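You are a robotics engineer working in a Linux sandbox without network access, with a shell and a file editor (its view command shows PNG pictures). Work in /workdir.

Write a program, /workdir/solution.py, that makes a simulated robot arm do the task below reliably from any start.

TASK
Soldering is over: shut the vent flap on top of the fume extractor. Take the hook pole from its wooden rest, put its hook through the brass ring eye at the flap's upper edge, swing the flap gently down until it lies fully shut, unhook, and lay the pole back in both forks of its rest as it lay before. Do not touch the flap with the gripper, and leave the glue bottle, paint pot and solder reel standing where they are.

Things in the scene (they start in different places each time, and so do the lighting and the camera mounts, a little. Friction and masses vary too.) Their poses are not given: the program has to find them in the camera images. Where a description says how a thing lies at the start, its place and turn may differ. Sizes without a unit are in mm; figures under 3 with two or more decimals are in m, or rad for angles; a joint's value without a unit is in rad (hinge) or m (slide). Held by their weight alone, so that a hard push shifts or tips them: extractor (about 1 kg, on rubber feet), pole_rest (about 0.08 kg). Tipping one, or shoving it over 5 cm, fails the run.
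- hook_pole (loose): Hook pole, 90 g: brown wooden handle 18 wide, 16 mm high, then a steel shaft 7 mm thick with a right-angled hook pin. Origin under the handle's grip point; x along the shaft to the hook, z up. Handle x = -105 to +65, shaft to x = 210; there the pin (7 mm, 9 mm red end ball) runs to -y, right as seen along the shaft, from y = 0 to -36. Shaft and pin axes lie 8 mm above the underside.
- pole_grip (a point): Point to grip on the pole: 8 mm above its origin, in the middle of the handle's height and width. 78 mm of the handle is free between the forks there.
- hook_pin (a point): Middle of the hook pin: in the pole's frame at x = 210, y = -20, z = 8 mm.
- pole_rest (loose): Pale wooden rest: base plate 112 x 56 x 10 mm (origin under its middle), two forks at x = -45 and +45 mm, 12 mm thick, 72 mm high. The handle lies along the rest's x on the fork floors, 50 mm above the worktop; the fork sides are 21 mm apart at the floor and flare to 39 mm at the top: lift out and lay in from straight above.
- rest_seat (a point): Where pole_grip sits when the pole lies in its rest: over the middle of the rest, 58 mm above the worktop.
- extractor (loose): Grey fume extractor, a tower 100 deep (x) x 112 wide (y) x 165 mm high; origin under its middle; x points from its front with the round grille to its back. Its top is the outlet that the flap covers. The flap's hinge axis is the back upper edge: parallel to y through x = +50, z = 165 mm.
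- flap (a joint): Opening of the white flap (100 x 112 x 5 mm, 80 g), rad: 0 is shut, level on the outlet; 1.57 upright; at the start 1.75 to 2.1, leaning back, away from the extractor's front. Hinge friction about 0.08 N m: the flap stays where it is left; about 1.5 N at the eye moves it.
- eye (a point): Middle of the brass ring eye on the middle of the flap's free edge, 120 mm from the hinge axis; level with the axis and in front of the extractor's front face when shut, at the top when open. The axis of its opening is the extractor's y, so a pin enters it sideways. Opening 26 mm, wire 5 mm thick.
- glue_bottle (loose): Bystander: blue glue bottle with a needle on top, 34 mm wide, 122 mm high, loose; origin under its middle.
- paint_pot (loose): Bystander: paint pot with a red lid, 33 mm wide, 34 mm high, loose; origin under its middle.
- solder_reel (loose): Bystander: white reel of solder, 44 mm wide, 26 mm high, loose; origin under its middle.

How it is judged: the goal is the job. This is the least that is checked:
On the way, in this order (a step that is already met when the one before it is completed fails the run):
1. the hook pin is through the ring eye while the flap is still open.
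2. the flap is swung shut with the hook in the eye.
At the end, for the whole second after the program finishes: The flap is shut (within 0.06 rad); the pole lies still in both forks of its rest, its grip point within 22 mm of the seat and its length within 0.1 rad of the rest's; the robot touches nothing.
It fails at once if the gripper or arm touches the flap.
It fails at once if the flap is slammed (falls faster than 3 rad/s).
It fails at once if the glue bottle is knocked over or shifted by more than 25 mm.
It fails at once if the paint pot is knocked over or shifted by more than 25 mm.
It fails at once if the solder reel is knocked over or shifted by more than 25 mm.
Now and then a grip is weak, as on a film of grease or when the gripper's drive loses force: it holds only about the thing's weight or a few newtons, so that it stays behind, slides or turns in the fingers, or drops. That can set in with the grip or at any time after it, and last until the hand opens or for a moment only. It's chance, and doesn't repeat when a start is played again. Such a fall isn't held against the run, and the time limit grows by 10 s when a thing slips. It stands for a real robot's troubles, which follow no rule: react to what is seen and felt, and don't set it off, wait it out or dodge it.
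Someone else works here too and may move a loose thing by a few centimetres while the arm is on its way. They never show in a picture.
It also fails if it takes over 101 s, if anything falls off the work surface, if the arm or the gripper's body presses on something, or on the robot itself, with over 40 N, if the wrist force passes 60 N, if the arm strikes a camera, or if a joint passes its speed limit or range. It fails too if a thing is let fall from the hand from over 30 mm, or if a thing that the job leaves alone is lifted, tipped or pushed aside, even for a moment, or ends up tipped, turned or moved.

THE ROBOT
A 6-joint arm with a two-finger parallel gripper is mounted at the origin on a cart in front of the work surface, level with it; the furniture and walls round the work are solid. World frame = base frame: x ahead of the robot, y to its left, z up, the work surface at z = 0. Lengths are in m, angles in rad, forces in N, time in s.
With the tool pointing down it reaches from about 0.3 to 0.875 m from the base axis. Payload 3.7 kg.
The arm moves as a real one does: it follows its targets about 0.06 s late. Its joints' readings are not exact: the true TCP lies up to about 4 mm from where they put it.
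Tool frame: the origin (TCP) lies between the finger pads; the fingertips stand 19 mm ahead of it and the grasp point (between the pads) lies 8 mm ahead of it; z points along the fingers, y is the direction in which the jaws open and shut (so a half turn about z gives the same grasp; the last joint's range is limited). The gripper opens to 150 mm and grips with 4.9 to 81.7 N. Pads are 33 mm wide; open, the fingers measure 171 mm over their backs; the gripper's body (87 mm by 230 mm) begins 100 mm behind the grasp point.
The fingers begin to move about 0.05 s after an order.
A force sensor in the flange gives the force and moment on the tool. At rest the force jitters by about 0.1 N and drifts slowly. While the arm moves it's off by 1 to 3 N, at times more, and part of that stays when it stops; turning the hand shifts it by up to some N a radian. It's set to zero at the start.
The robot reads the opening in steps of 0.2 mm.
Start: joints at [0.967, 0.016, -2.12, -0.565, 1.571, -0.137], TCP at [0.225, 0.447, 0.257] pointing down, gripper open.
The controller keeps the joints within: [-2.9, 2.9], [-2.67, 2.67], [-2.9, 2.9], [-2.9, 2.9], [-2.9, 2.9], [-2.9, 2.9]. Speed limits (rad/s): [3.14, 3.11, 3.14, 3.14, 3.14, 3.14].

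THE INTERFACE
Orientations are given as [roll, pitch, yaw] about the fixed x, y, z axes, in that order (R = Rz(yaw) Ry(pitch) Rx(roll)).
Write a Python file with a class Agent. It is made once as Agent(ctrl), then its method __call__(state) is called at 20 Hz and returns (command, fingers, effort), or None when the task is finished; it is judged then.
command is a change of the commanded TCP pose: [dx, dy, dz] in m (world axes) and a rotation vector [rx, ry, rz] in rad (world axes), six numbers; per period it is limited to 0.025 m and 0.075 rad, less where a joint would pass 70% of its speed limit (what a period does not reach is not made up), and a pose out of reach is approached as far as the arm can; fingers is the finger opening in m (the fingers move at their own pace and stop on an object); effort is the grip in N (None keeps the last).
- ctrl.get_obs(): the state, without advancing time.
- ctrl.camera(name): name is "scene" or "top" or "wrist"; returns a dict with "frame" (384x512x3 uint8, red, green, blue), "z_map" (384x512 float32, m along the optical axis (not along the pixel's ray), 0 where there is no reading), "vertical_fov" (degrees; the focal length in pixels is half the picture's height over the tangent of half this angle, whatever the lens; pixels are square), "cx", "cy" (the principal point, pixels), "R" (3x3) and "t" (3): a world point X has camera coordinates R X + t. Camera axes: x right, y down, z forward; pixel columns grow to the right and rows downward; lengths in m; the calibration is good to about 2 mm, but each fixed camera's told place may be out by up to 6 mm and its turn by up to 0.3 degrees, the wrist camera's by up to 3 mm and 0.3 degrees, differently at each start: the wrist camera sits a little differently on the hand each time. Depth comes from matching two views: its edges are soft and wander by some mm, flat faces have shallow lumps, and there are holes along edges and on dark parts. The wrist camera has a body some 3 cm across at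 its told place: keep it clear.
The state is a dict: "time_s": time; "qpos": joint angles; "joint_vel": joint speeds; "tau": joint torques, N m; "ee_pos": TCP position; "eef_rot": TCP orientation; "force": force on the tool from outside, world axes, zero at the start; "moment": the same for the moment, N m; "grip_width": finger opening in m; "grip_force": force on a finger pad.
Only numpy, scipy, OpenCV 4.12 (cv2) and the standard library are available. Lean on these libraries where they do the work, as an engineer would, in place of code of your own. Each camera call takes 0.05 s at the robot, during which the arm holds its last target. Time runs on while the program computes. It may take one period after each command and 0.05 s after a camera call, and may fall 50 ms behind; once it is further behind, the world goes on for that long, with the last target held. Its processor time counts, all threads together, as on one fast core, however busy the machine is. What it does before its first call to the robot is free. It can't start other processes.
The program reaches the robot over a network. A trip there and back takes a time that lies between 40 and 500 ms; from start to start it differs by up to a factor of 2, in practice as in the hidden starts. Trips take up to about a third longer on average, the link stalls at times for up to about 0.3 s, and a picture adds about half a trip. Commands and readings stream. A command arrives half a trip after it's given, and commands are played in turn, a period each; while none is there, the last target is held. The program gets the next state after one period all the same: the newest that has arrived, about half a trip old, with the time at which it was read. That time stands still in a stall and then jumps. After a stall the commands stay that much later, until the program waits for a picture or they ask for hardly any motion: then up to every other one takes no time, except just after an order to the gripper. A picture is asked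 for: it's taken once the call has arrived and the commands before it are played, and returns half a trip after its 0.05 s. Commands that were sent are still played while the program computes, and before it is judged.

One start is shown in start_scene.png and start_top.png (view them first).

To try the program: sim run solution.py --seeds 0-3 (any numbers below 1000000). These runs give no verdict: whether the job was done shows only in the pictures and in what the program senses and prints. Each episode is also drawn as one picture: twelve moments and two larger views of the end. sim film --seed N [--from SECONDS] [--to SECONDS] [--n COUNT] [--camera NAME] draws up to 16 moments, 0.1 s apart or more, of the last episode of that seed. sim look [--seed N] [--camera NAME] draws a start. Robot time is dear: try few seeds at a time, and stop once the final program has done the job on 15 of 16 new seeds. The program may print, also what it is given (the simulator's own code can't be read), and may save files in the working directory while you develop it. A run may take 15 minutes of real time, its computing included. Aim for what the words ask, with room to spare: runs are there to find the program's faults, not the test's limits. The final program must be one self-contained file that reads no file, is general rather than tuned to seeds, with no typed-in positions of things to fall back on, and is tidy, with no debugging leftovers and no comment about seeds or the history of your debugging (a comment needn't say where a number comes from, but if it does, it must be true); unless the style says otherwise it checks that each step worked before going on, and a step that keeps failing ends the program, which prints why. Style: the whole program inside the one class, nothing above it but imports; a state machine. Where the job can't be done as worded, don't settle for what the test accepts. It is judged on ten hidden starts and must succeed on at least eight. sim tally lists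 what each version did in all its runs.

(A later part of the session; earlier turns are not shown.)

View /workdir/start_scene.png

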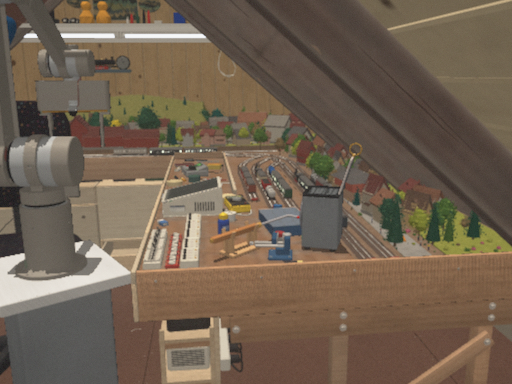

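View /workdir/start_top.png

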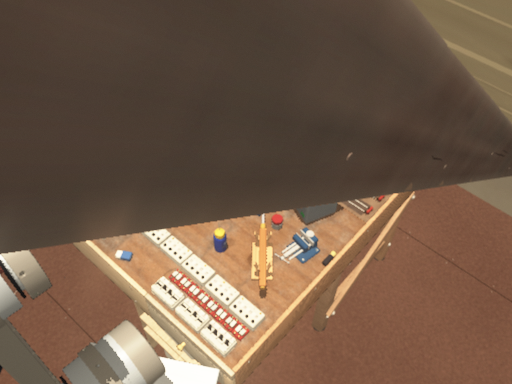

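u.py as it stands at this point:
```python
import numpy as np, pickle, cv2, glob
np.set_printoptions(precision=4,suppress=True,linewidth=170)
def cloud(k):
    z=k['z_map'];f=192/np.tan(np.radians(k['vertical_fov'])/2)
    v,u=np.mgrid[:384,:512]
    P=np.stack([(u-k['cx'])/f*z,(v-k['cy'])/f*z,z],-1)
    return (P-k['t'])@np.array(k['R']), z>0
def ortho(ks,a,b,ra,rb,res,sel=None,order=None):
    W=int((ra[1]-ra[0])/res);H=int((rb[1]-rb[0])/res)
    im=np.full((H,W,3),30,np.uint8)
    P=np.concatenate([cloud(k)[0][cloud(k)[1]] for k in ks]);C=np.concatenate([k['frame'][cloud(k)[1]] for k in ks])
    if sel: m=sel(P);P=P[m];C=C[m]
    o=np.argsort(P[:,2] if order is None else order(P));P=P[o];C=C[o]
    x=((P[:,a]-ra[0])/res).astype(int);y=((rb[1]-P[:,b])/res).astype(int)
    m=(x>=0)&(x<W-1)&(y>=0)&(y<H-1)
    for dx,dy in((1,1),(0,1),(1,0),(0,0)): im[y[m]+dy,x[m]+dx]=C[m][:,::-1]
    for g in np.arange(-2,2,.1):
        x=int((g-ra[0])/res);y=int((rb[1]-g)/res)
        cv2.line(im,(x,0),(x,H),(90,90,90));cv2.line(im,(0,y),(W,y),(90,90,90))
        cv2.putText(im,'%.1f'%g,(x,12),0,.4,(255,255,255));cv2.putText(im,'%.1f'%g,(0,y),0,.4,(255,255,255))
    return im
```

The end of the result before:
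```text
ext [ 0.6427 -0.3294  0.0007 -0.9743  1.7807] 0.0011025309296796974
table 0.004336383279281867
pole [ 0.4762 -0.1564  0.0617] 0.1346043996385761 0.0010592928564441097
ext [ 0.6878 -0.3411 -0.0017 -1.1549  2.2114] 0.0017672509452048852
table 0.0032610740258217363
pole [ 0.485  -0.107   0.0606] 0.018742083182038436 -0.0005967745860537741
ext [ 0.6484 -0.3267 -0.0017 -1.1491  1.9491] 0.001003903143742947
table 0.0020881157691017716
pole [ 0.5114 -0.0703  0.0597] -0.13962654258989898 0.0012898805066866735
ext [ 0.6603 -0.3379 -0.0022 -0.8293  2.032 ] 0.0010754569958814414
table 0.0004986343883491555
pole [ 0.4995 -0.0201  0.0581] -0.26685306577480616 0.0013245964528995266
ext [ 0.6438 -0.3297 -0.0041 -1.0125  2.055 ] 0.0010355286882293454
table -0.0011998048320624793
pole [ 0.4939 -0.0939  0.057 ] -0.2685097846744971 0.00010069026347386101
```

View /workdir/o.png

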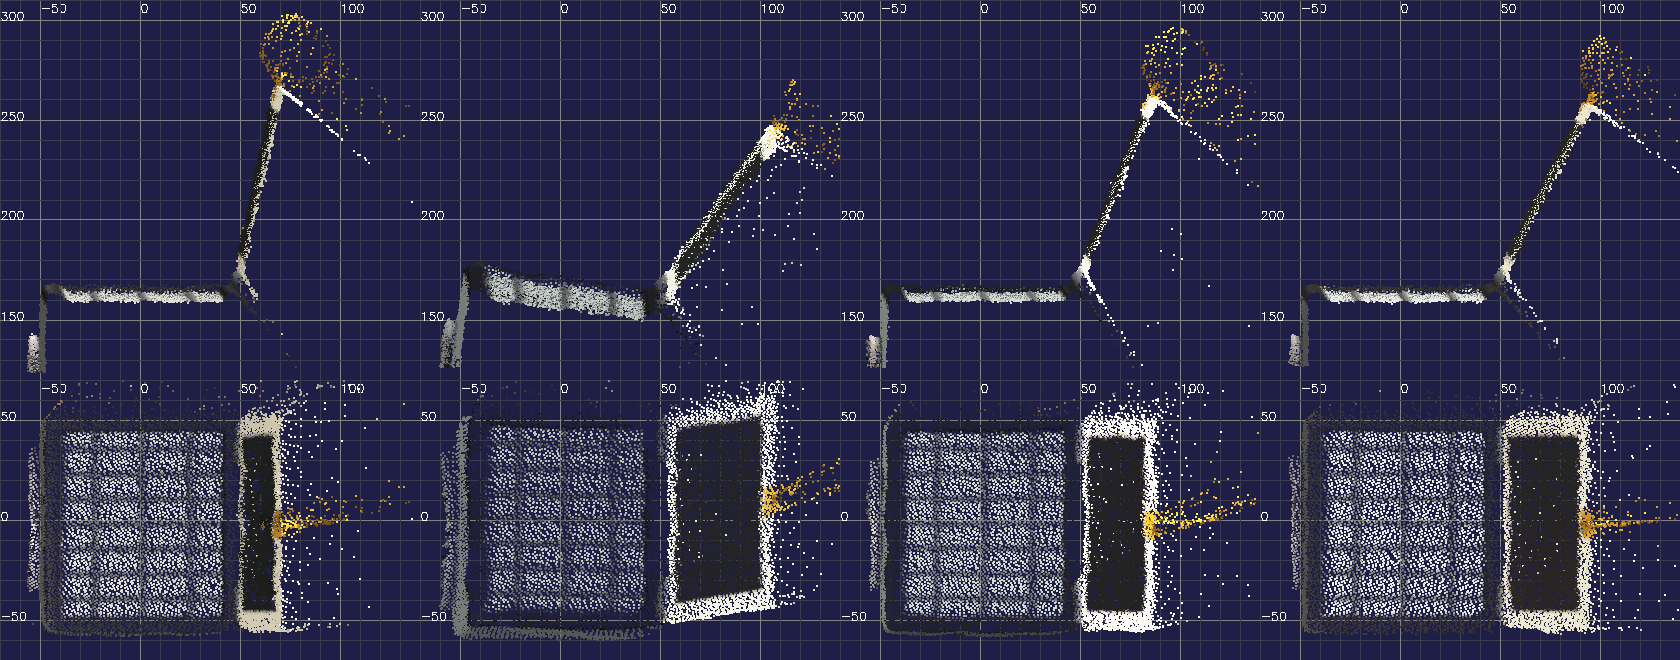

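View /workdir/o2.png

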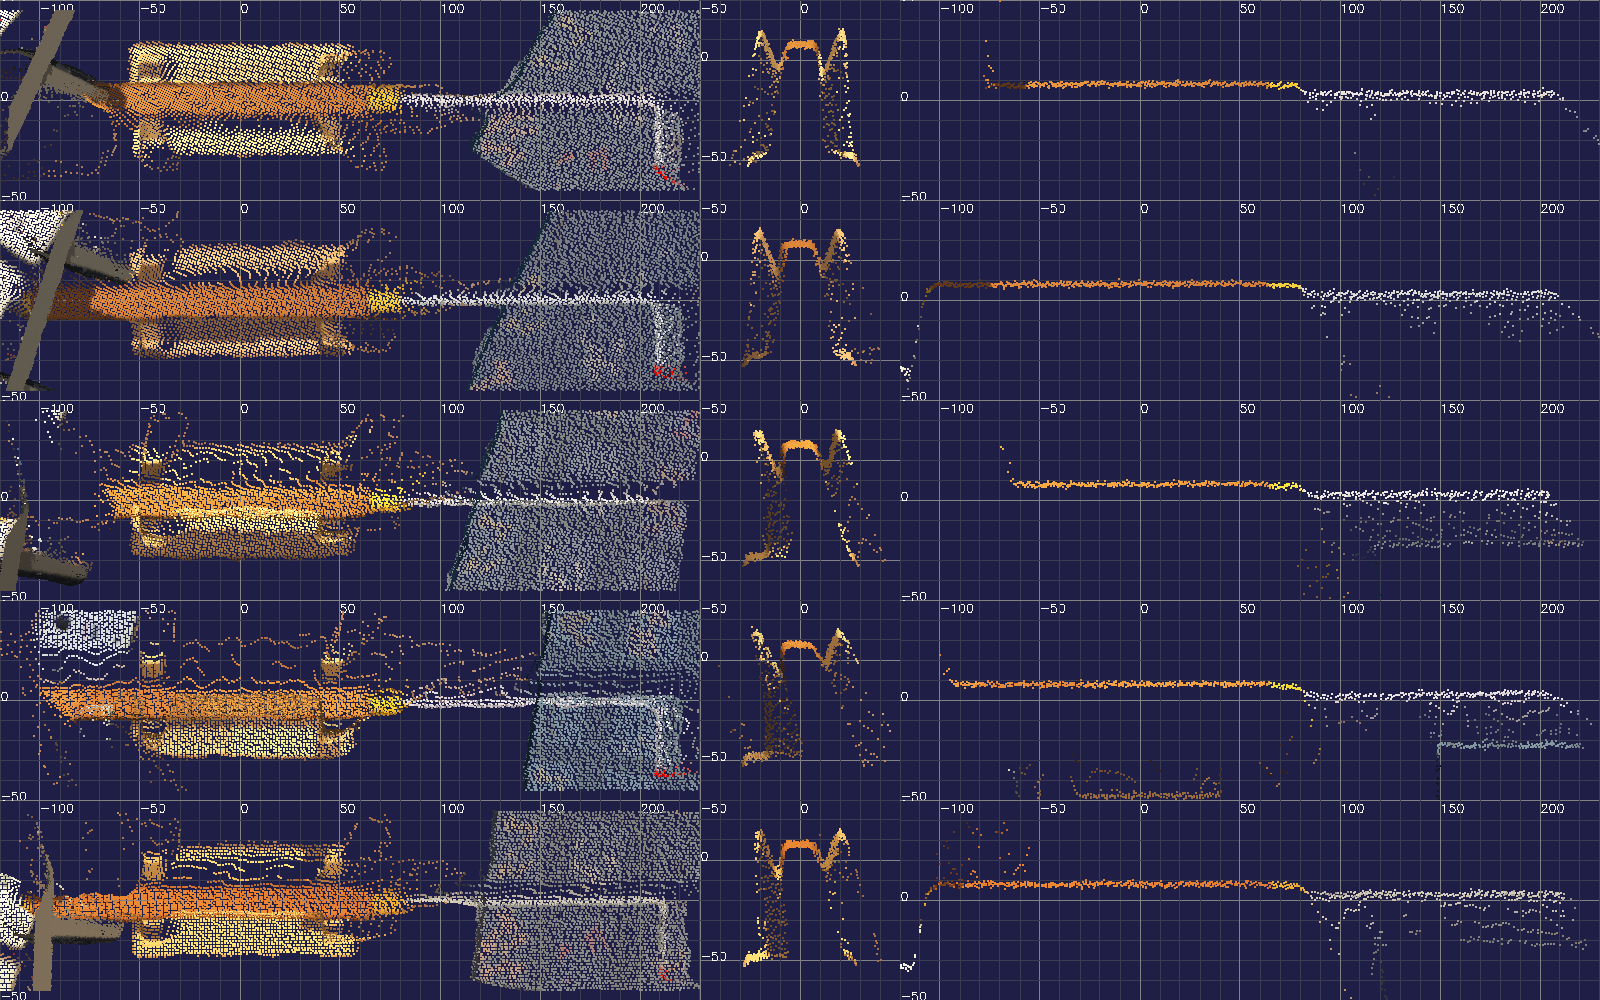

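```bash
cd /workdir; python3 -c "
from u import *
o=[]
for f in sorted(glob.glob('d/sv*'))[:3]:
  D=pickle.load(open(f,'rb'))[0]
  o.append(np.vstack([cv2.resize(D[0]['frame'][140:280,270:410,::-1],(560,560),interpolation=2),cv2.resize(D[3]['frame'][0:240,180:420,::-1],(560,560),interpolation=2)]))
cv2.imwrite('o.png',np.hstack(o))
from scipy.spatial.transform import Rotation as Ro
for f in sorted(glob.glob('d/sv*')):
 for k in pickle.load(open(f,'rb'))[0][1:]:
  P,m=cloud(k);L=(P-k['st']['ee_pos'])@Ro.from_euler('xyz',k['st']['eef_rot']).as_matrix()
  z=k['z_map'];g=cv2.morphologyEx(z,cv2.MORPH_GRADIENT,np.ones((3,3)));m&=g<.03*z
  L=L[m];L=L[(abs(L[:,0])<.03)&(abs(L[:,1])<.06)&(abs(L[:,2]+.005)<.035)]
  top=np.percentile(L[:,0],85);F=L[L[:,0]>top-.002]
  print(f,np.array([top,np.mean(F[F[:,1]>0,1]),np.mean(F[F[:,1]<0,1]),(np.mean(F[F[:,1]>0,1])+np.mean(F[F[:,1]<0,1]))/2,np.percentile(F[:,2],99)])*1e3)
"
```

View /workdir/o.png

```text
d/sv_532553.pkl [ 17.631   34.8746 -34.0471   0.4137   6.2784]
d/sv_532553.pkl [ 17.6015  33.8339 -34.5256  -0.3459   7.2849]
d/sv_532553.pkl [ 17.767   34.1085 -34.4728  -0.1822   6.9551]
d/sv_532798.pkl [ 15.9256  35.0021 -33.5973   0.7024   8.5073]
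d/sv_532798.pkl [ 16.0687  34.7527 -34.1968   0.278    7.3834]
d/sv_532798.pkl [ 16.1548  34.8442 -33.8647   0.4898   8.911 ]
d/sv_542393.pkl [ 15.3897  35.0667 -33.6385   0.7141   9.222 ]
d/sv_542393.pkl [ 15.334   34.4456 -34.3708   0.0374   9.3432]
d/sv_542393.pkl [ 15.3822  34.7223 -33.8755   0.4234   9.7132]
d/sv_545403.pkl [ 17.9243  34.4734 -34.9338  -0.2302  11.6088]
d/sv_545403.pkl [ 17.9719  34.0499 -34.8789  -0.4145  11.2477]
d/sv_545403.pkl [ 18.0676  33.8828 -34.6975  -0.4074  11.2327]
d/sv_548852.pkl [ 15.4499  32.5915 -36.688   -2.0482  10.2012]
d/sv_548852.pkl [ 15.5287  32.0629 -36.8906  -2.4139  10.6981]
d/sv_548852.pkl [ 15.5989  32.252  -36.9078  -2.3279  10.6694]
```

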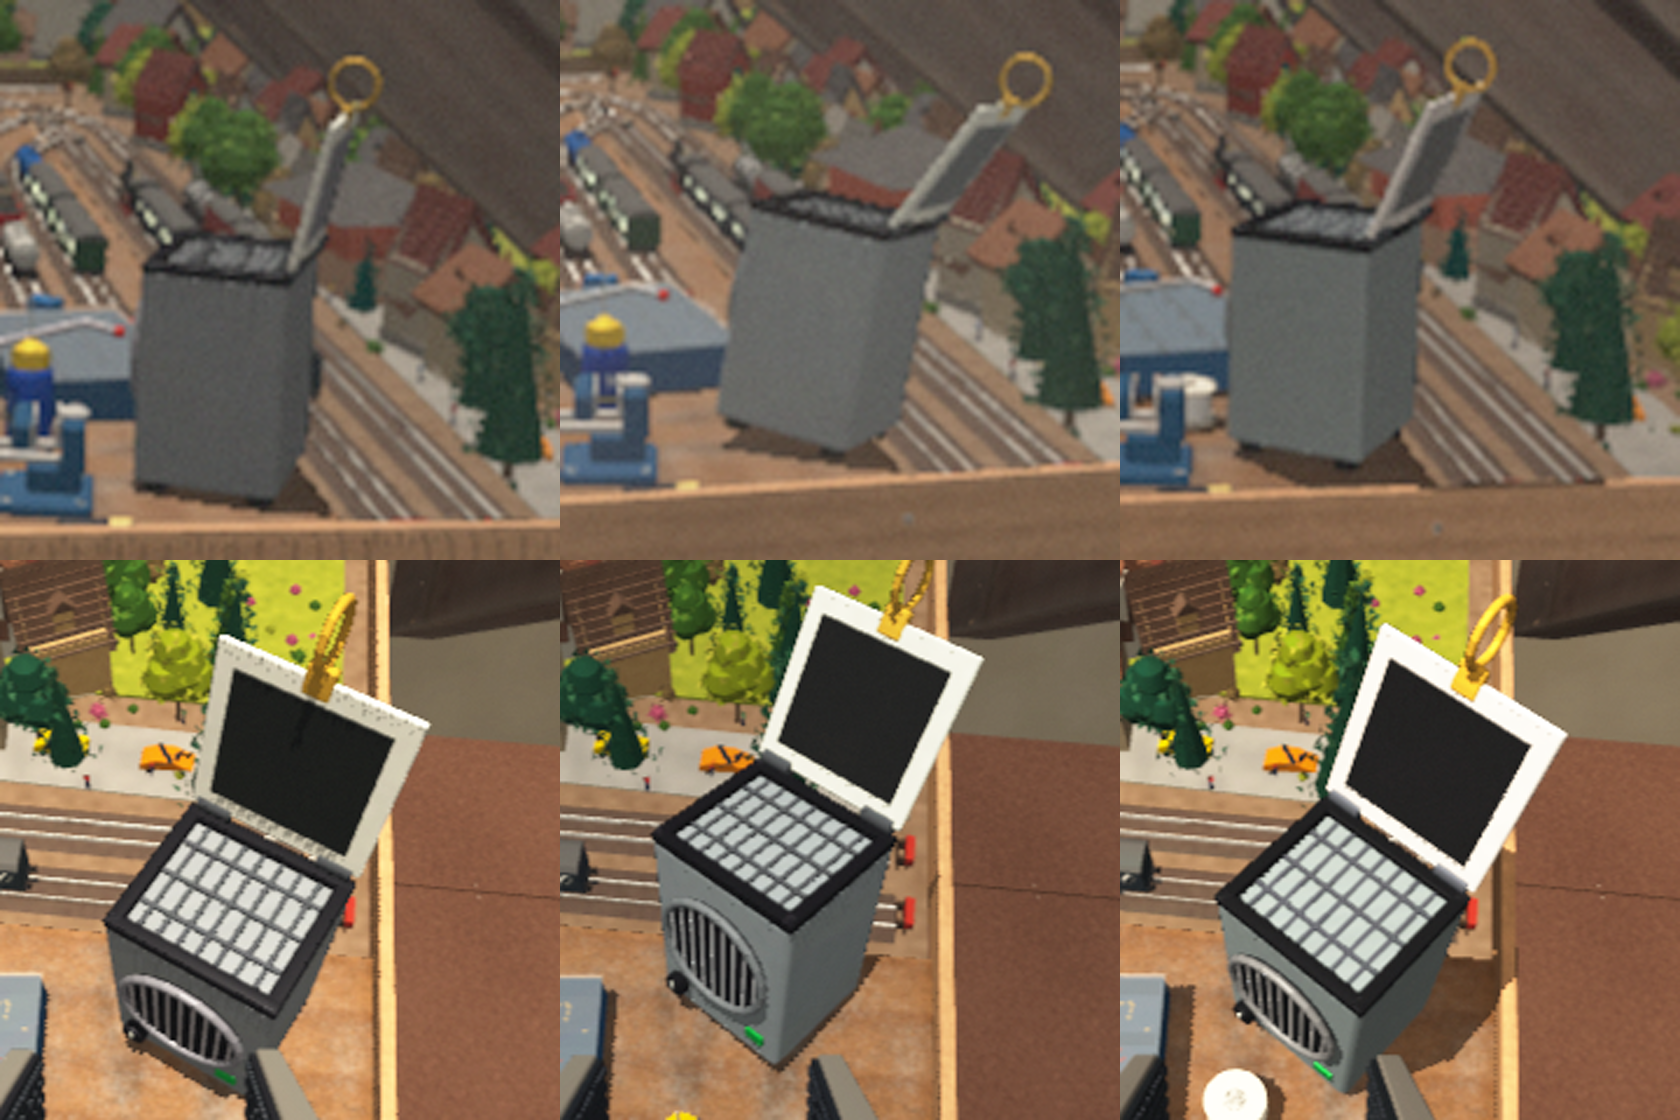

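```bash
cd /workdir; cat > solution.py <<'E'
import cv2
import numpy as np
from scipy.optimize import least_squares
from scipy.spatial.transform import Rotation


class Agent:
    """Shuts the extractor's flap with the hook pole.

    A state machine: each state is a generator that yields one command per period and returns
    the next state. Poses are 4x4 matrices. The pole's frame has its origin at the grip point,
    on the shaft's axis. The pole in the hand and its targets are all measured with the wrist
    camera, so that most of that camera's mounting error cancels.
    """

    # The things
    HANDLE_BACK = -0.105
    FERRULE_END = 0.080
    SHAFT_END = 0.210
    PIN = (0.210, -0.018, 0.0)
    BALL = (0.210, -0.036, 0.0)
    SEAT_HEIGHT = 0.058
    HINGE = (0.050, 0.0, 0.165)
    EYE_RADIUS = 0.120          # from the hinge axis to the middle of the eye
    EYE_PLAY = 0.0095           # from the middle of the eye until the pin meets the wire

    # The robot
    PERIOD = 0.05
    OPENING = 0.050
    GRIP = 60.0
    EMPTY_WIDTH = 0.012
    FINGER_MARK = (0.0167, 0.0, 0.0093)     # end of the fingers' flat edges, tool frame

    # The plan
    GRIP_TILT = 0.21            # the hand leans back, away from the sloping roof
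    HOOK_PITCH = -0.14          # pole nose up at the open flap ...
    SHUT_PITCH = 0.14           # ... and nose down at the shut one, the hand clear of the bottle
    SIDE_STEP = 0.038           # the pin's sideways stand-off from the eye
    TRAVEL_HEIGHT = 0.21
    MAX_TRIES = 4
    # Hand poses that sweep the wrist camera over the bench: reach, bearing, height, tilt
    FAR_VIEWS = ((0.54, -0.40, 0.32, 0.68), (0.52, -0.05, 0.32, 0.68), (0.48, -0.55, 0.33, 0.60))
    NEAR_VIEWS = ((0.44, -0.20, 0.24, 0.35), (0.52, -0.42, 0.30, 0.42), (0.54, -0.05, 0.28, 0.35),
                  (0.38, -0.45, 0.26, 0.0), (0.38, 0.10, 0.26, 0.0))

    def __init__(self, ctrl):
        self.ctrl = ctrl
        self.obs = None
        self.target = None          # commanded TCP pose
        self.fingers = self.OPENING
        self.mount = None           # wrist camera in the tool frame, as told
        self.mount_error = np.zeros(3)
        self.extractor = None
        self.flap = None
        self.rest = None
        self.pole = None            # where the pole was last seen lying
        self.in_hand = None         # the pole in the tool frame, while it is held
        self.shut = False
        self.failures = {}
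        self.rng = np.random.default_rng(0)
        self.running = self.find_extractor()

    def __call__(self, state):
        self.obs = state
        if self.in_hand is not None and state["grip_width"] < self.EMPTY_WIDTH:
            self.in_hand = None
            self.enter(self.retry("the pole slipped out of the fingers", self.clear_hand))
        while self.running is not None:
            try:
                return next(self.running), self.fingers, self.GRIP
            except StopIteration as finished:
                self.enter(finished.value)
        return None

    def enter(self, state):
        self.running = None if state is None else state()

    def report(self, text):
        print(f"{self.obs['time_s']:5.1f} s: {text}")

    def retry(self, reason, state):
        """The state that deals with a failed step, or None if the step keeps failing."""
        self.failures[reason] = self.failures.get(reason, 0) + 1
        if self.failures[reason] >= self.MAX_TRIES:
            self.report(f"giving up: {reason} ({self.MAX_TRIES} times)")
            return None
        self.report(reason)
        return state

    # ------------------------------------------------------------------ states

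    def find_extractor(self):
        if self.mount is None:
            self.target = self.pose(self.obs["ee_pos"], *self.obs["eef_rot"])
            self.mount = np.linalg.inv(self.target) @ self.camera_pose(self.ctrl.camera("wrist"))
        for viewpoint in self.FAR_VIEWS:
            yield from self.move(self.view_pose(*viewpoint), speed=0.35)
            view = yield from self.look(calibrate=True)
            if self.search_extractor(view):
                return self.find_pole
        return self.retry("the extractor is not to be seen", self.find_extractor)

    def find_pole(self):
        for viewpoint in self.NEAR_VIEWS:
            yield from self.move(self.view_pose(*viewpoint))
            view = yield from self.look()
            self.pole = self.see_pole(view)
            if self.pole is not None:
                return self.grasp
        return self.retry("the pole is not to be seen", self.find_pole)

    def grasp(self):
        """Close in on the handle in stages, measuring it afresh at each, then grip it."""
        grip = self.plan_grip(None)
        for height, tolerance in ((0.11, 0.015), (0.045, 0.004)):
            yield from self.move(self.raised(grip, height))
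            view = yield from self.look()
            pole = self.see_pole(view, near=self.pole)
            if pole is None:
                return self.retry("lost sight of the pole", self.clear_hand)
            moved = self.gap(pole, self.pole, 0.05) > tolerance
            self.pole = pole
            if moved:
                return self.retry("the pole is not where it was", self.grasp)
            if height > 0.1:
                self.see_rest(view)
            grip = self.plan_grip(view)
        yield from self.move(grip, speed=0.06)
        view = yield from self.look()
        pole = self.see_pole(view, near=self.pole)
        if pole is None or self.gap(pole, self.pole, 0.05) > 0.005:
            return self.retry("the handle is not between the fingers", self.clear_hand)
        yield from self.close_fingers()
        if not self.EMPTY_WIDTH < self.obs["grip_width"] < 0.024:
            return self.retry("the fingers missed the handle", self.clear_hand)
        self.in_hand = self.squared(np.linalg.inv(self.target) @ pole)
        return self.lift

    def lift(self):
        start = self.target
        yield from self.move(self.raised(start, 0.02), speed=0.05)
        view = yield from self.look()
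        if self.slipped(view):
            yield from self.move(start, speed=0.04)
            return self.retry("the pole did not come up with the hand", self.clear_hand)
        yield from self.rise()
        return self.view_rest if self.shut else self.view_flap

    def clear_hand(self):
        """Open the fingers and get clear, to look for the pole again."""
        yield from self.open_fingers()
        yield from self.rise()
        return self.find_pole

    def view_flap(self):
        """Face the flap squarely, the hook held high above it, and measure it."""
        pole = self.raised(self.hook_pose(self.flap, self.SIDE_STEP, pitch=-0.42), 0.11)
        yield from self.move(self.hand_for(pole))
        view = yield from self.look()
        if self.slipped(view):
            return self.retry("the pole slipped on the way", self.view_rest)
        before = self.extractor
        if not (self.see_extractor(view, before) or self.search_extractor(view)):
            return self.retry("the flap is not to be seen", self.view_flap)
        if self.gap(before, self.extractor, 0.1) > 0.02:
            return self.retry("the extractor is not where it was", self.view_flap)
        return self.hook

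    def hook(self):
        yield from self.move(self.hand_for(self.hook_pose(self.flap, self.SIDE_STEP)), speed=0.10)
        view = yield from self.look()
        if self.slipped(view):
            return self.retry("the pole slipped beside the eye", self.withdraw)
        if self.extractor_moved(view):
            return self.retry("the extractor is not where it was", self.view_flap)
        yield from self.move(self.hand_for(self.hook_pose(self.flap, 0.03)), speed=0.04)
        yield from self.move(self.hand_for(self.hook_pose(self.flap)), speed=0.03)
        return self.swing

    def swing(self):
        """Lead the pin round the hinge in stages, checking grip and flap after each."""
        lag = self.EYE_PLAY / self.EYE_RADIUS
        stages = max(1, int(np.ceil(self.flap / 0.5)))
        angles = list(np.linspace(self.flap, 0.0, stages + 1)) + [-lag - 0.012]
        for start, end in zip(angles, angles[1:]):
            yield from self.follow(
                lambda s: self.hand_for(self.hook_pose(start + s * (end - start))), 1.3)
            view = yield from self.look()
            slipped = self.slipped(view)
            pin = self.to_local(self.extractor, self.to_world(self.target @ self.in_hand, self.PIN))
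            self.flap = float(np.clip(self.hinge_angle(pin) + lag, 0.0, self.flap))
            if slipped:
                return self.retry("the pole slipped during the swing", self.unhook)
            seen = self.see_flap(view)
            if seen is not None and seen > self.flap + 0.2:
                return self.retry("the flap did not follow the hook", self.unhook)
        return self.unhook

    def unhook(self):
        yield from self.move(self.hand_for(self.hook_pose(self.flap)), speed=0.03)
        yield from self.move(self.hand_for(self.hook_pose(self.flap, self.SIDE_STEP)), speed=0.04)
        return self.withdraw

    def withdraw(self):
        """Lift the hook away from the eye and see how the flap lies."""
        pole = self.raised(self.hook_pose(self.flap, self.SIDE_STEP, pitch=-0.35), 0.14)
        yield from self.move(self.hand_for(pole), speed=0.12)
        view = yield from self.look()
        self.slipped(view)
        seen = self.see_flap(view)
        if seen is not None:
            self.flap = max(seen, 0.0)
            self.shut = seen < 0.035
            self.report(f"the flap lies at {seen:.3f} rad")
        if not self.shut:
            return self.retry("the flap is not shut yet", self.view_rest)
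        return self.view_rest

    def view_rest(self):
        above = self.rest @ self.pose((-0.02, 0, self.TRAVEL_HEIGHT), pitch=0.17)
        yield from self.move(self.hand_for(above))
        view = yield from self.look()
        self.slipped(view)
        before = self.rest
        if not self.see_rest(view):
            return self.retry("the rest is not to be seen", self.view_rest)
        if self.gap(before, self.rest, 0.045) > 0.012:
            return self.retry("the rest is not where it was", self.view_rest)
        return self.lay_down

    def lay_down(self):
        yield from self.move(self.raised(self.seated_hand(), 0.035), speed=0.12)
        view = yield from self.look()
        self.slipped(view)
        before = self.rest
        if self.see_rest(view) and self.gap(before, self.rest, 0.045) > 0.005:
            return self.retry("the rest is not where it was", self.view_rest)
        fork = (0.045, 0, self.SEAT_HEIGHT)
        self.rest = self.pose(self.to_world(self.rest, fork) - self.to_world(before, fork)) @ before
        yield from self.move(self.raised(self.seated_hand(), 0.012), speed=0.05)
        yield from self.move(self.raised(self.seated_hand(), 0.0005), speed=0.02)
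        self.pole = self.target @ self.in_hand
        yield from self.wait(0.2)
        yield from self.open_fingers()
        yield from self.move(self.raised(self.target, 0.10), speed=0.12)
        return self.inspect

    def inspect(self):
        view = yield from self.look()
        pole = self.see_pole(view, near=self.pole)
        if pole is None:
            return self.retry("lost sight of the pole", self.clear_hand)
        self.pole = pole
        self.see_rest(view)
        if not self.shut:
            return self.grasp
        if self.gap(pole, self.raised(self.rest, self.SEAT_HEIGHT), 0.1) > 0.008:
            return self.retry("the pole is not properly seated", self.grasp)
        self.report("done: the flap is shut and the pole lies in its rest")
        return None

    # ------------------------------------------------------------------ planning

    def view_pose(self, reach, bearing, height, tilt):
        position = (reach * np.cos(bearing), reach * np.sin(bearing), height)
        return self.pose(position, np.pi, -tilt, bearing)

    def hand_for(self, pole):
        return pole @ np.linalg.inv(self.in_hand)

    def hook_pose(self, angle, side=0.0, pitch=None):
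        """The pole with its pin in (or beside) the eye of a flap at this angle."""
        if pitch is None:
            pitch = np.interp(angle, (0.0, 1.3), (self.SHUT_PITCH, self.HOOK_PITCH))
        eye = self.to_world(self.extractor @ self.flap_pose(angle), (-self.EYE_RADIUS, side, 0))
        across = self.extractor[:3, 1]
        level = self.frame(eye, np.cross(across, (0, 0, 1)), across)
        return level @ self.pose(pitch=pitch) @ self.pose(np.negative(self.PIN))

    def plan_grip(self, view):
        axis = self.pole[:3, 0]
        level = self.frame(self.pole[:3, 3], axis, np.cross((0, 0, 1), axis))
        return level @ self.pose(roll=np.pi, pitch=-self.GRIP_TILT) @ self.pose((0, 0, -0.003))

    def seated_hand(self):
        return self.hand_for(self.raised(self.rest, self.SEAT_HEIGHT))

    # ------------------------------------------------------------------ motion

    def wait(self, seconds):
        for _ in range(round(seconds / self.PERIOD)):
            yield np.zeros(6)

    def follow(self, path, seconds):
        """Run along path(0..1), starting and stopping smoothly."""
        steps = int(np.ceil(seconds / self.PERIOD))
        for step in range(1, steps + 1):
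            goal = path(0.5 - 0.5 * np.cos(np.pi * step / steps))
            command = np.r_[goal[:3, 3] - self.target[:3, 3], self.turn(self.target, goal)]
            self.target = goal
            yield command

    def move(self, goal, speed=0.16):
        """Move the hand to a pose, sweeping round the base rather than cutting in towards it."""
        start = self.target
        turn = self.turn(start, goal)
        a, b = (np.array([np.hypot(x, y), np.arctan2(y, x), z])
                for x, y, z in (start[:3, 3], goal[:3, 3]))

        def path(s):
            reach, bearing, height = a + s * (b - a)
            pose = self.pose((reach * np.cos(bearing), reach * np.sin(bearing), height))
            pose[:3, :3] = Rotation.from_rotvec(s * turn).as_matrix() @ start[:3, :3]
            return pose

        distance = self.gap(start, goal, 0.0 if self.in_hand is None else self.SHAFT_END)
        yield from self.follow(path, max(distance / speed, np.linalg.norm(turn) / 0.7, 0.4))

    def rise(self):
        height = max(self.TRAVEL_HEIGHT - self.target[2, 3], 0.0)
        yield from self.move(self.raised(self.target, height), speed=0.13)

    def close_fingers(self):
        self.fingers = 0.0
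        deadline = self.obs["time_s"] + 2.5
        while self.obs["grip_width"] > 0.024 and self.obs["time_s"] < deadline:
            yield np.zeros(6)
        yield from self.wait(0.35)

    def open_fingers(self):
        self.in_hand = None
        self.fingers = self.OPENING
        deadline = self.obs["time_s"] + 2.5
        while self.obs["grip_width"] < 0.7 * self.OPENING and self.obs["time_s"] < deadline:
            yield np.zeros(6)

    # ------------------------------------------------------------------ vision

    def look(self, calibrate=False):
        """Let the arm settle and turn a wrist picture into points and colour classes."""
        yield from self.wait(0.2)
        shot = self.ctrl.camera("wrist")
        self.obs = self.ctrl.get_obs()
        hand = self.camera_pose(shot) @ np.linalg.inv(self.mount)
        if self.gap(hand, self.target, 0.2) > 0.004:
            self.target = hand      # the controller did not make up all of a move

        depth = shot["z_map"]
        focal = depth.shape[0] / 2 / np.tan(np.radians(shot["vertical_fov"]) / 2)
        rows, columns = np.indices(depth.shape)
        in_tool = self.to_world(self.mount, np.dstack([
            (columns - shot["cx"]) / focal * depth, (rows - shot["cy"]) / focal * depth, depth]))
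        # Soft depth edges trail points into the air: keep only those on smooth surfaces.
        slope = cv2.morphologyEx(cv2.medianBlur(depth, 3), cv2.MORPH_GRADIENT, np.ones((3, 3)))
        smooth = (depth > 0) & (slope < 0.025 * depth)
        if calibrate:
            self.calibrate(in_tool[smooth])
        in_tool -= self.mount_error
        beside = np.abs(in_tool[..., 1]) - self.obs["grip_width"] / 2
        own = (in_tool[..., 2] < -0.07) | ((np.abs(in_tool[..., 0]) < 0.024) & (beside > -0.003)
                                           & (beside < 0.02) & (in_tool[..., 2] < 0.024))
        hue, saturation, value = cv2.split(cv2.cvtColor(shot["frame"], cv2.COLOR_RGB2HSV))
        return {
            "hand": hand,
            "camera": hand @ self.pose(-self.mount_error) @ self.mount,
            "focal": focal,
            "centre": np.array([shot["cx"], shot["cy"]]),
            "depth": depth,
            "points": self.to_world(hand, in_tool),
            "solid": smooth & ~own,
            "ridge": cv2.morphologyEx(depth, cv2.MORPH_CLOSE, np.ones((45, 45))) - depth > 0.005,
            "warm": (hue >= 5) & (hue <= 35) & (saturation > 85),
            "steel": (saturation <= 85) & (value > 50),
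            "red": ((hue < 5) | (hue > 172)) & (saturation > 140),
        }

    def calibrate(self, in_tool):
        """Find the camera's mounting error from where it sees the fingertips."""
        tips = in_tool[np.all(np.abs(in_tool - (0, 0, -0.005)) < (0.03, 0.06, 0.035), axis=1)]
        if len(tips) < 100:
            return
        front = np.percentile(tips[:, 0], 85)
        edges = tips[tips[:, 0] > front - 0.002]
        left, right = edges[edges[:, 1] > 0, 1], edges[edges[:, 1] < 0, 1]
        if min(len(left), len(right)) > 20:
            mark = (front, (left.mean() + right.mean()) / 2, np.percentile(edges[:, 2], 99))
            self.mount_error = np.clip(np.subtract(mark, self.FINGER_MARK), -0.004, 0.004)

    def probe(self, view, points):
        """The points' pixels, and how far behind them the seen surface lies (NaN if unseen)."""
        local = self.to_local(view["camera"], points)
        ahead = np.maximum(local[..., 2], 0.01)
        pixels = np.rint(local[..., :2] * (view["focal"] / ahead)[..., None] + view["centre"])
        inside = np.clip(pixels, 0, np.array(view["depth"].shape[::-1]) - 1).astype(int)
        index = (inside[..., 1], inside[..., 0])
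        depth = view["depth"][index]
        return index, np.where((inside == pixels).all(-1) & (depth > 0), depth - ahead, np.nan)

    def scenery(self, view, stride):
        """Points on the things in view, without the hand and the pole in it."""
        points = view["points"][::stride, ::stride][view["solid"][::stride, ::stride]]
        if self.in_hand is None:
            return points
        local = self.to_local(view["hand"] @ self.in_hand, points)
        return points[(self.box_distance(local, (0.05, 0, 0), (0.165, 0.013, 0.013)) > 0)
                      & (self.box_distance(local, self.PIN, (0.01, 0.028, 0.01)) > 0)]

    def fit(self, pose, points, distance, free, scale=0.001):
        """Adjust the free ones of a pose's x, y, z, roll, pitch, yaw to put a shape on points."""
        def adjusted(values):
            change = np.zeros(6)
            change[list(free)] = values
            return pose @ self.pose(change[:3], *(10 * change[3:]))

        result = least_squares(lambda values: distance(self.to_local(adjusted(values), points)),
                               np.zeros(len(free)), loss="cauchy", f_scale=scale, x_scale=0.003,
                               ftol=1e-4, max_nfev=20)
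        return adjusted(result.x)

    def match_pole(self, view, origins, axes, step):
        """Slide the pole's pattern, warm handle then steel shaft, along lines through origins.

        Returns the best line's pole pose, and the matching lengths of handle and of shaft.
        """
        along = np.arange(-0.20, 0.33, step)
        index, behind = self.probe(view, origins[:, None] + along[:, None] * axes[:, None])
        visible = behind > -0.016
        close = (behind < 0.006) & view["ridge"][index]
        handle = np.cumsum(visible * np.where(close & view["warm"][index], step, -step), axis=1)
        shaft = np.cumsum(visible * np.where(close & view["steel"][index], step, -step), axis=1)
        back = round((self.FERRULE_END - self.HANDLE_BACK) / step)
        front = round((self.SHAFT_END - self.FERRULE_END) / step)
        handle = handle[:, back:-front] - handle[:, :-back - front]
        shaft = shaft[:, back + front:] - shaft[:, back:-front]
        score = handle + shaft + np.minimum(handle, shaft)
        line, joint = np.unravel_index(np.argmax(score), score.shape)
        origin = origins[line] + (along[back + joint] + step / 2 - self.FERRULE_END) * axes[line]
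        pole = self.frame(origin, axes[line], np.cross((0, 0, 1), axes[line]))
        return pole, handle[line, joint], shaft[line, joint]

    def see_pole(self, view, near=None, held=False):
        """The pole's pose, or None: anywhere, near an earlier pose, or between the fingers."""
        mask = view["solid"] & view["ridge"]
        points, warm, steel = view["points"][mask], view["warm"][mask], view["steel"][mask]
        if held:
            keep = self.box_distance(self.to_local(view["hand"], points), 0, (0.25, 0.016, 0.2)) < 0
        elif near is not None:
            keep = self.box_distance(self.to_local(near, points), (0.05, 0, 0), (0.22, 0.09, 0.04)) < 0
        else:
            keep = (points[:, 2] > 0) & (np.hypot(points[:, 0], points[:, 1]) < 0.95)
        rays = points - view["camera"][:3, 3]
        rays /= np.linalg.norm(rays, axis=1, keepdims=True)
        on_handle = (points + 0.007 * rays)[keep & warm]
        on_shaft = (points + 0.003 * rays)[keep & steel]
        if min(len(on_handle), len(on_shaft)) < 10:
            return None
        origins = self.rng.choice(on_handle, 6000)
        axes = self.rng.choice(on_shaft, 6000) - origins
        lengths = np.linalg.norm(axes, axis=1)
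        pairs = np.flatnonzero((lengths > 0.04) & (lengths < 0.3))
        pairs = pairs[:200 if held else 2500 if near is None else 700]
        if len(pairs) == 0:
            return None
        pole, _, _ = self.match_pole(view, origins[pairs], axes[pairs] / lengths[pairs, None], 0.005)
        for gate in (0.007, 0.003):
            local = self.to_local(pole, points)
            on = ((self.pole_distance(local) < gate) & (local[:, 0] > self.HANDLE_BACK)
                  & (local[:, 0] < self.SHAFT_END - 0.008) & (np.abs(local[:, 0] - 0.074) > 0.012))
            if on.sum() < 40:
                return None
            pole = self.fit(pole, points[on], self.pole_distance, (1, 2, 4, 5))
            pole, handle, shaft = self.match_pole(view, pole[None, :3, 3], pole[None, :3, 0], 0.0005)
        if min(handle, shaft) < (0.008 if held else 0.025):
            return None
        return pole

    def squared(self, in_hand):
        """A pole pose in the tool frame, with the handle's sides flat on the pads."""
        axis = in_hand[:3, 0]
        across = np.array([0, np.sign(in_hand[1, 1]), 0])
        return self.frame(in_hand[:3, 3], axis, across - axis * (axis @ across))

    def slipped(self, view):
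        """Measure the pole in the hand afresh; True if it has shifted or is not to be seen."""
        pole = self.see_pole(view, held=True)
        if pole is None:
            return True
        before = self.in_hand
        self.in_hand = self.squared(np.linalg.inv(view["hand"]) @ pole)
        return self.gap(before, self.in_hand, self.SHAFT_END) > 0.008

    def see_rest(self, view):
        """Find the rest near where it was (at first, under the pole); True if it is seen."""
        guess = self.pole if self.rest is None else self.rest
        points = self.scenery(view, 1)
        points = points[np.linalg.norm(points[:, :2] - guess[:2, 3], axis=1) < 0.15]
        worktop = points[np.abs(points[:, 2]) < 0.007, 2]
        if len(worktop) < 100:
            return False
        plate = self.grid(np.linspace(-0.03, 0.03, 5), (-0.023, 0.023), (0.010,))
        prongs = self.grid((-0.047, -0.043, 0.043, 0.047), (-0.02, -0.017, 0.017, 0.02), (0.067,))
        around = np.vstack([self.grid(np.linspace(-0.05, 0.05, 5), (-0.035, 0.035), (0.0,)),
                            self.grid((-0.064, 0.064), (-0.022, 0.022), (0.0,))])
        marks = np.vstack([plate, prongs, around])
        steps = np.arange(-0.064, 0.065, 0.004)
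        places = self.grid(steps, steps, (0.0,)) + (*guess[:2, 3], np.median(worktop))
        best, rest = 0, None
        for yaw in self.heading(guess) + np.arange(-0.48, 0.49, 0.08):
            _, behind = self.probe(view, places[:, None] + self.to_world(self.pose(yaw=yaw), marks))
            score = (np.abs(behind) < 0.005).sum(1) - (behind > 0.007).sum(1)
            if score.max() > best:
                best, rest = score.max(), self.pose(places[score.argmax()], yaw=yaw)
        if best < 12:
            return False
        for gate in (0.005, 0.003):
            local = self.to_local(rest, points)
            on = ((self.rest_distance(local) < gate) & (local[:, 2] > 0.006)
                  & (np.abs(local[:, 1]) > 0.012))
            if on.sum() < 60:
                return False
            rest = self.fit(rest, points[on], self.rest_distance, (0, 1, 2, 5))
        self.rest = rest
        return True

    def search_extractor(self, view):
        """Find the extractor anywhere in view by the height of its outlet; True if it is seen."""
        level = view["solid"] & (np.abs(view["points"][..., 2] - self.HINGE[2]) < 0.02)
        count, labels, stats, _ = cv2.connectedComponentsWithStats(level.astype(np.uint8))
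        if count < 2:
            return False
        largest = 1 + np.argmax(stats[1:, cv2.CC_STAT_AREA])
        centre = np.median(view["points"][labels == largest], axis=0)
        offsets = self.scenery(view, 2) - centre
        flap = offsets[(offsets[:, 2] > 0.03) & (np.linalg.norm(offsets, axis=1) < 0.17)]
        if len(flap) < 30:
            return False
        back = flap.mean(axis=0)
        return self.see_extractor(view, self.pose((*centre[:2], 0), yaw=np.arctan2(back[1], back[0])))

    def fit_extractor(self, view, extractor, angle, free):
        """Fit the extractor's pose and flap angle; also returns the share of points that agree."""
        points = self.scenery(view, 3)
        local = self.to_local(extractor, points)
        points = points[self.box_distance(local, (0.025, 0, 0.225), (0.13, 0.11, 0.09)) < 0]
        if len(points) < 100:
            return extractor, angle, 0.0
        for scale in (0.01, 0.004, 0.002, 0.001, 0.001):
            extractor = self.fit(extractor @ self.pose(self.HINGE), points,
                                 lambda p: self.extractor_distance(p + self.HINGE, angle),
                                 free, scale) @ self.pose(np.negative(self.HINGE))
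            local = self.to_local(extractor, points)
            seen = self.flap_slope(local)
            angle = angle if seen is None else seen
        agree = np.abs(self.extractor_distance(local, angle)) < 0.004
        if agree.sum() < 100:
            return extractor, angle, 0.0
        # The faces leave the sideways position open: centre it between the outlines.
        local = self.to_local(extractor, self.scenery(view, 1))
        local = local[(local[:, 2] > 0.15) & (np.abs(local[:, 1]) < 0.07)]
        on = np.abs(self.extractor_distance(local * (1, 0.8, 1), angle)) < 0.005
        middle = np.percentile(local[on, 1], (1.5, 98.5)).mean()
        return extractor @ self.pose((0, middle, 0)), angle, agree.mean()

    def see_extractor(self, view, guess):
        angle = 1.9 if self.flap is None else self.flap
        extractor, angle, share = self.fit_extractor(view, guess, angle, range(6))
        if share < 0.8 or extractor[2, 2] < 0.95:
            return False
        self.extractor, self.flap = extractor, angle
        return True

    def extractor_moved(self, view):
        extractor, _, share = self.fit_extractor(view, self.extractor, self.flap, (0, 1, 2, 5))
        return share > 0.5 and self.gap(extractor, self.extractor, 0.07) > 0.005

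    def flap_slope(self, points):
        """The flap's angle from points in the extractor's frame, or None if too few are on it."""
        radial = (points - self.HINGE)[:, [0, 2]] * (-1, 1)
        radius = np.linalg.norm(radial, axis=1)
        over = (np.abs(points[:, 1]) < 0.05) & (radius > 0.02) & (radius < 0.092)
        clear = over & (radial[:, 1] > 0.015)
        on = radial[clear if clear.sum() > 40 else over & (radial[:, 1] > -0.001)]
        if len(on) < 40:
            return None
        dx, dz, x, z = cv2.fitLine(1000 * on.astype(np.float32), cv2.DIST_HUBER, 1, 0.01, 0.001).ravel()
        if np.ptp(on @ (dx, dz)) < 0.025:
            return None
        sign = np.sign(dx * x + dz * z)
        return float(np.arctan2(sign * dz, sign * dx))

    def see_flap(self, view):
        return self.flap_slope(self.to_local(self.extractor, self.scenery(view, 2)))

E
python3 - <<'E'
g=open('geo.txt').read()
a=g.index('    @staticmethod\n    def pose_along');b=g.index('    @staticmethod\n    def to_world')
g=g[:a]+'''    @staticmethod
    def frame(position, x_axis, y_axis):
        x_axis, y_axis = x_axis / np.linalg.norm(x_axis), y_axis / np.linalg.norm(y_axis)
        pose = np.eye(4)
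        pose[:3] = np.column_stack([x_axis, y_axis, np.cross(x_axis, y_axis), position])
        return pose

    @staticmethod
    def camera_pose(shot):
        pose = np.eye(4)
        pose[:3] = np.column_stack([shot["R"], shot["t"]])
        return np.linalg.inv(pose)

    def raised(self, pose, height):
        return self.pose((0, 0, height)) @ pose

    @staticmethod
    def turn(start, goal):
        return Rotation.from_matrix(goal[:3, :3] @ start[:3, :3].T).as_rotvec()

'''+g[b:]
g=g.replace('''(0.050, 0.056, 0.1625))
''','''(0.050, 0.056, 0.1625))
        outlet = self.box_distance(points, (0, 0, 0.2), (0.040, 0.046, 0.0415))
        tower = np.maximum(tower, -outlet)
''').replace('''    def extractor_distance''','''    def hinge_angle(self, point):
        """The angle round the hinge of a point in the extractor's frame."""
        return np.arctan2(point[2] - self.HINGE[2], self.HINGE[0] - point[0])

    def extractor_distance''')
open('solution.py','a').write(g)
E
cat > off.py <<'E'
from u import *
from solution import Agent, Rotation
import time
class C:
    def camera(s,n): return s.k
    def get_obs(s): return s.k['st']
def mk(A,k,cal=False):
    A.ctrl.k=k;A.obs=k['st'];A.target=A.pose(k['st']['ee_pos'],*k['st']['eef_rot'])
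    if A.mount is None: A.mount=np.linalg.inv(A.target)@A.camera_pose(k)
    g=A.look(cal)
    try:
        while 1: next(g)
    except StopIteration as e: return e.value
def s(T): return None if T is None else np.r_[T[:3,3],Rotation.from_matrix(T[:3,:3]).as_euler('xyz')]
if __name__=='__main__':
  for f in sorted(glob.glob('d/sv*')):
    D=pickle.load(open(f,'rb'))[0];A=Agent(C());print(f)
    for k in D[3],D[2]:
        t=time.time();v=mk(A,k,True);t1=time.time();A.flap=None;ok=A.search_extractor(v);print(' ext',ok,s(A.extractor),A.flap,ok and A.to_world(A.extractor@A.flap_pose(A.flap),(-.12,0,0)),round(t1-t,2),round(time.time()-t1,2))
    for k in D[1],D[2]:
        v=mk(A,k);t=time.time();A.pole=A.see_pole(v);t1=time.time();A.rest=None;print(' pole',s(A.pole),A.pole is not None and A.see_rest(v),s(A.rest),round(t1-t,2),round(time.time()-t1,2))
E
OMP_NUM_THREADS=1 python3 off.py
```

```text
d/sv_532553.pkl
 ext True [ 0.6438 -0.3339  0.0018  0.0027 -0.0245 -0.9724] 1.8212974071502686 [ 0.6842 -0.3945  0.2849] 0.06 0.12
 ext True [ 0.6433 -0.3335  0.0022  0.0074 -0.0227 -0.9721] 1.809758186340332 [ 0.6822 -0.3942  0.2855] 0.03 0.1
 pole [ 0.4778 -0.1557  0.0603  0.     -0.0007  0.1398] True [ 0.477  -0.1559  0.0025  0.      0.      0.1427] 0.07 0.08
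 pole None False None 0.06 0.0
d/sv_532798.pkl
 ext True [ 0.6636 -0.332   0.0038 -0.1146  0.1277 -1.1702] 2.048668146133423 [ 0.7463 -0.4476  0.258 ] 0.02 0.11
 ext True [ 0.6607 -0.333   0.0047 -0.1227  0.1196 -1.1676] 2.0745644569396973 [ 0.7457 -0.448   0.2579] 0.02 0.09
 pole [ 0.487  -0.1065  0.0622  0.     -0.005   0.0348] True [ 0.4868 -0.1072  0.0043  0.      0.      0.0311] 0.06 0.12
 pole [ 0.4875 -0.1084  0.0617  0.      0.0001  0.0251] True [ 0.4858 -0.1052  0.0042  0.      0.      0.0675] 0.06 0.07
d/sv_542393.pkl
 ext True [ 0.6479 -0.3285  0.0039  0.0041 -0.0054 -1.1524] 1.9630029201507568 [ 0.6852 -0.4152  0.2803] 0.02 0.1
 ext True [ 0.6471 -0.331   0.0036  0.0011 -0.0137 -1.1485] 1.9700554609298706 [ 0.6848 -0.4158  0.2804] 0.02 0.11
 pole [ 0.5152 -0.0712  0.0614  0.     -0.0012 -0.1484] True [ 0.5129 -0.0706  0.0035  0.      0.     -0.1391] 0.05 0.09
 pole [ 0.5149 -0.072   0.0618  0.      0.0072 -0.1328] False None 0.06 0.05
d/sv_545403.pkl
 ext True [ 0.6595 -0.3413  0.0021 -0.0007 -0.0163 -0.8298] 2.0606229305267334 [ 0.7285 -0.4165  0.2747] 0.02 0.1
 ext True [ 0.6584 -0.3405  0.0025  0.0002 -0.01   -0.8293] 2.0463361740112305 [ 0.7274 -0.4159  0.2753] 0.02 0.08
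 pole [ 0.4988 -0.0204  0.0604  0.      0.0007 -0.2671] True [ 0.4993 -0.0208  0.0025  0.      0.     -0.261 ] 0.06 0.08
 pole None False None 0.06 0.0
d/sv_548852.pkl
 ext True [ 0.6425 -0.3331  0.0021  0.004  -0.0025 -1.0204] 2.067955255508423 [ 0.6973 -0.4245  0.2728] 0.02 0.12
 ext True [ 0.6414 -0.3319  0.0015  0.0049  0.0138 -1.0138] 2.032553195953369 [ 0.6969 -0.4236  0.2725] 0.02 0.1
 pole [ 0.4984 -0.098   0.0597  0.     -0.0002 -0.2687] True [ 0.4955 -0.097   0.0012  0.      0.     -0.2563] 0.06 0.08
 pole None False None 0.06 0.0
```

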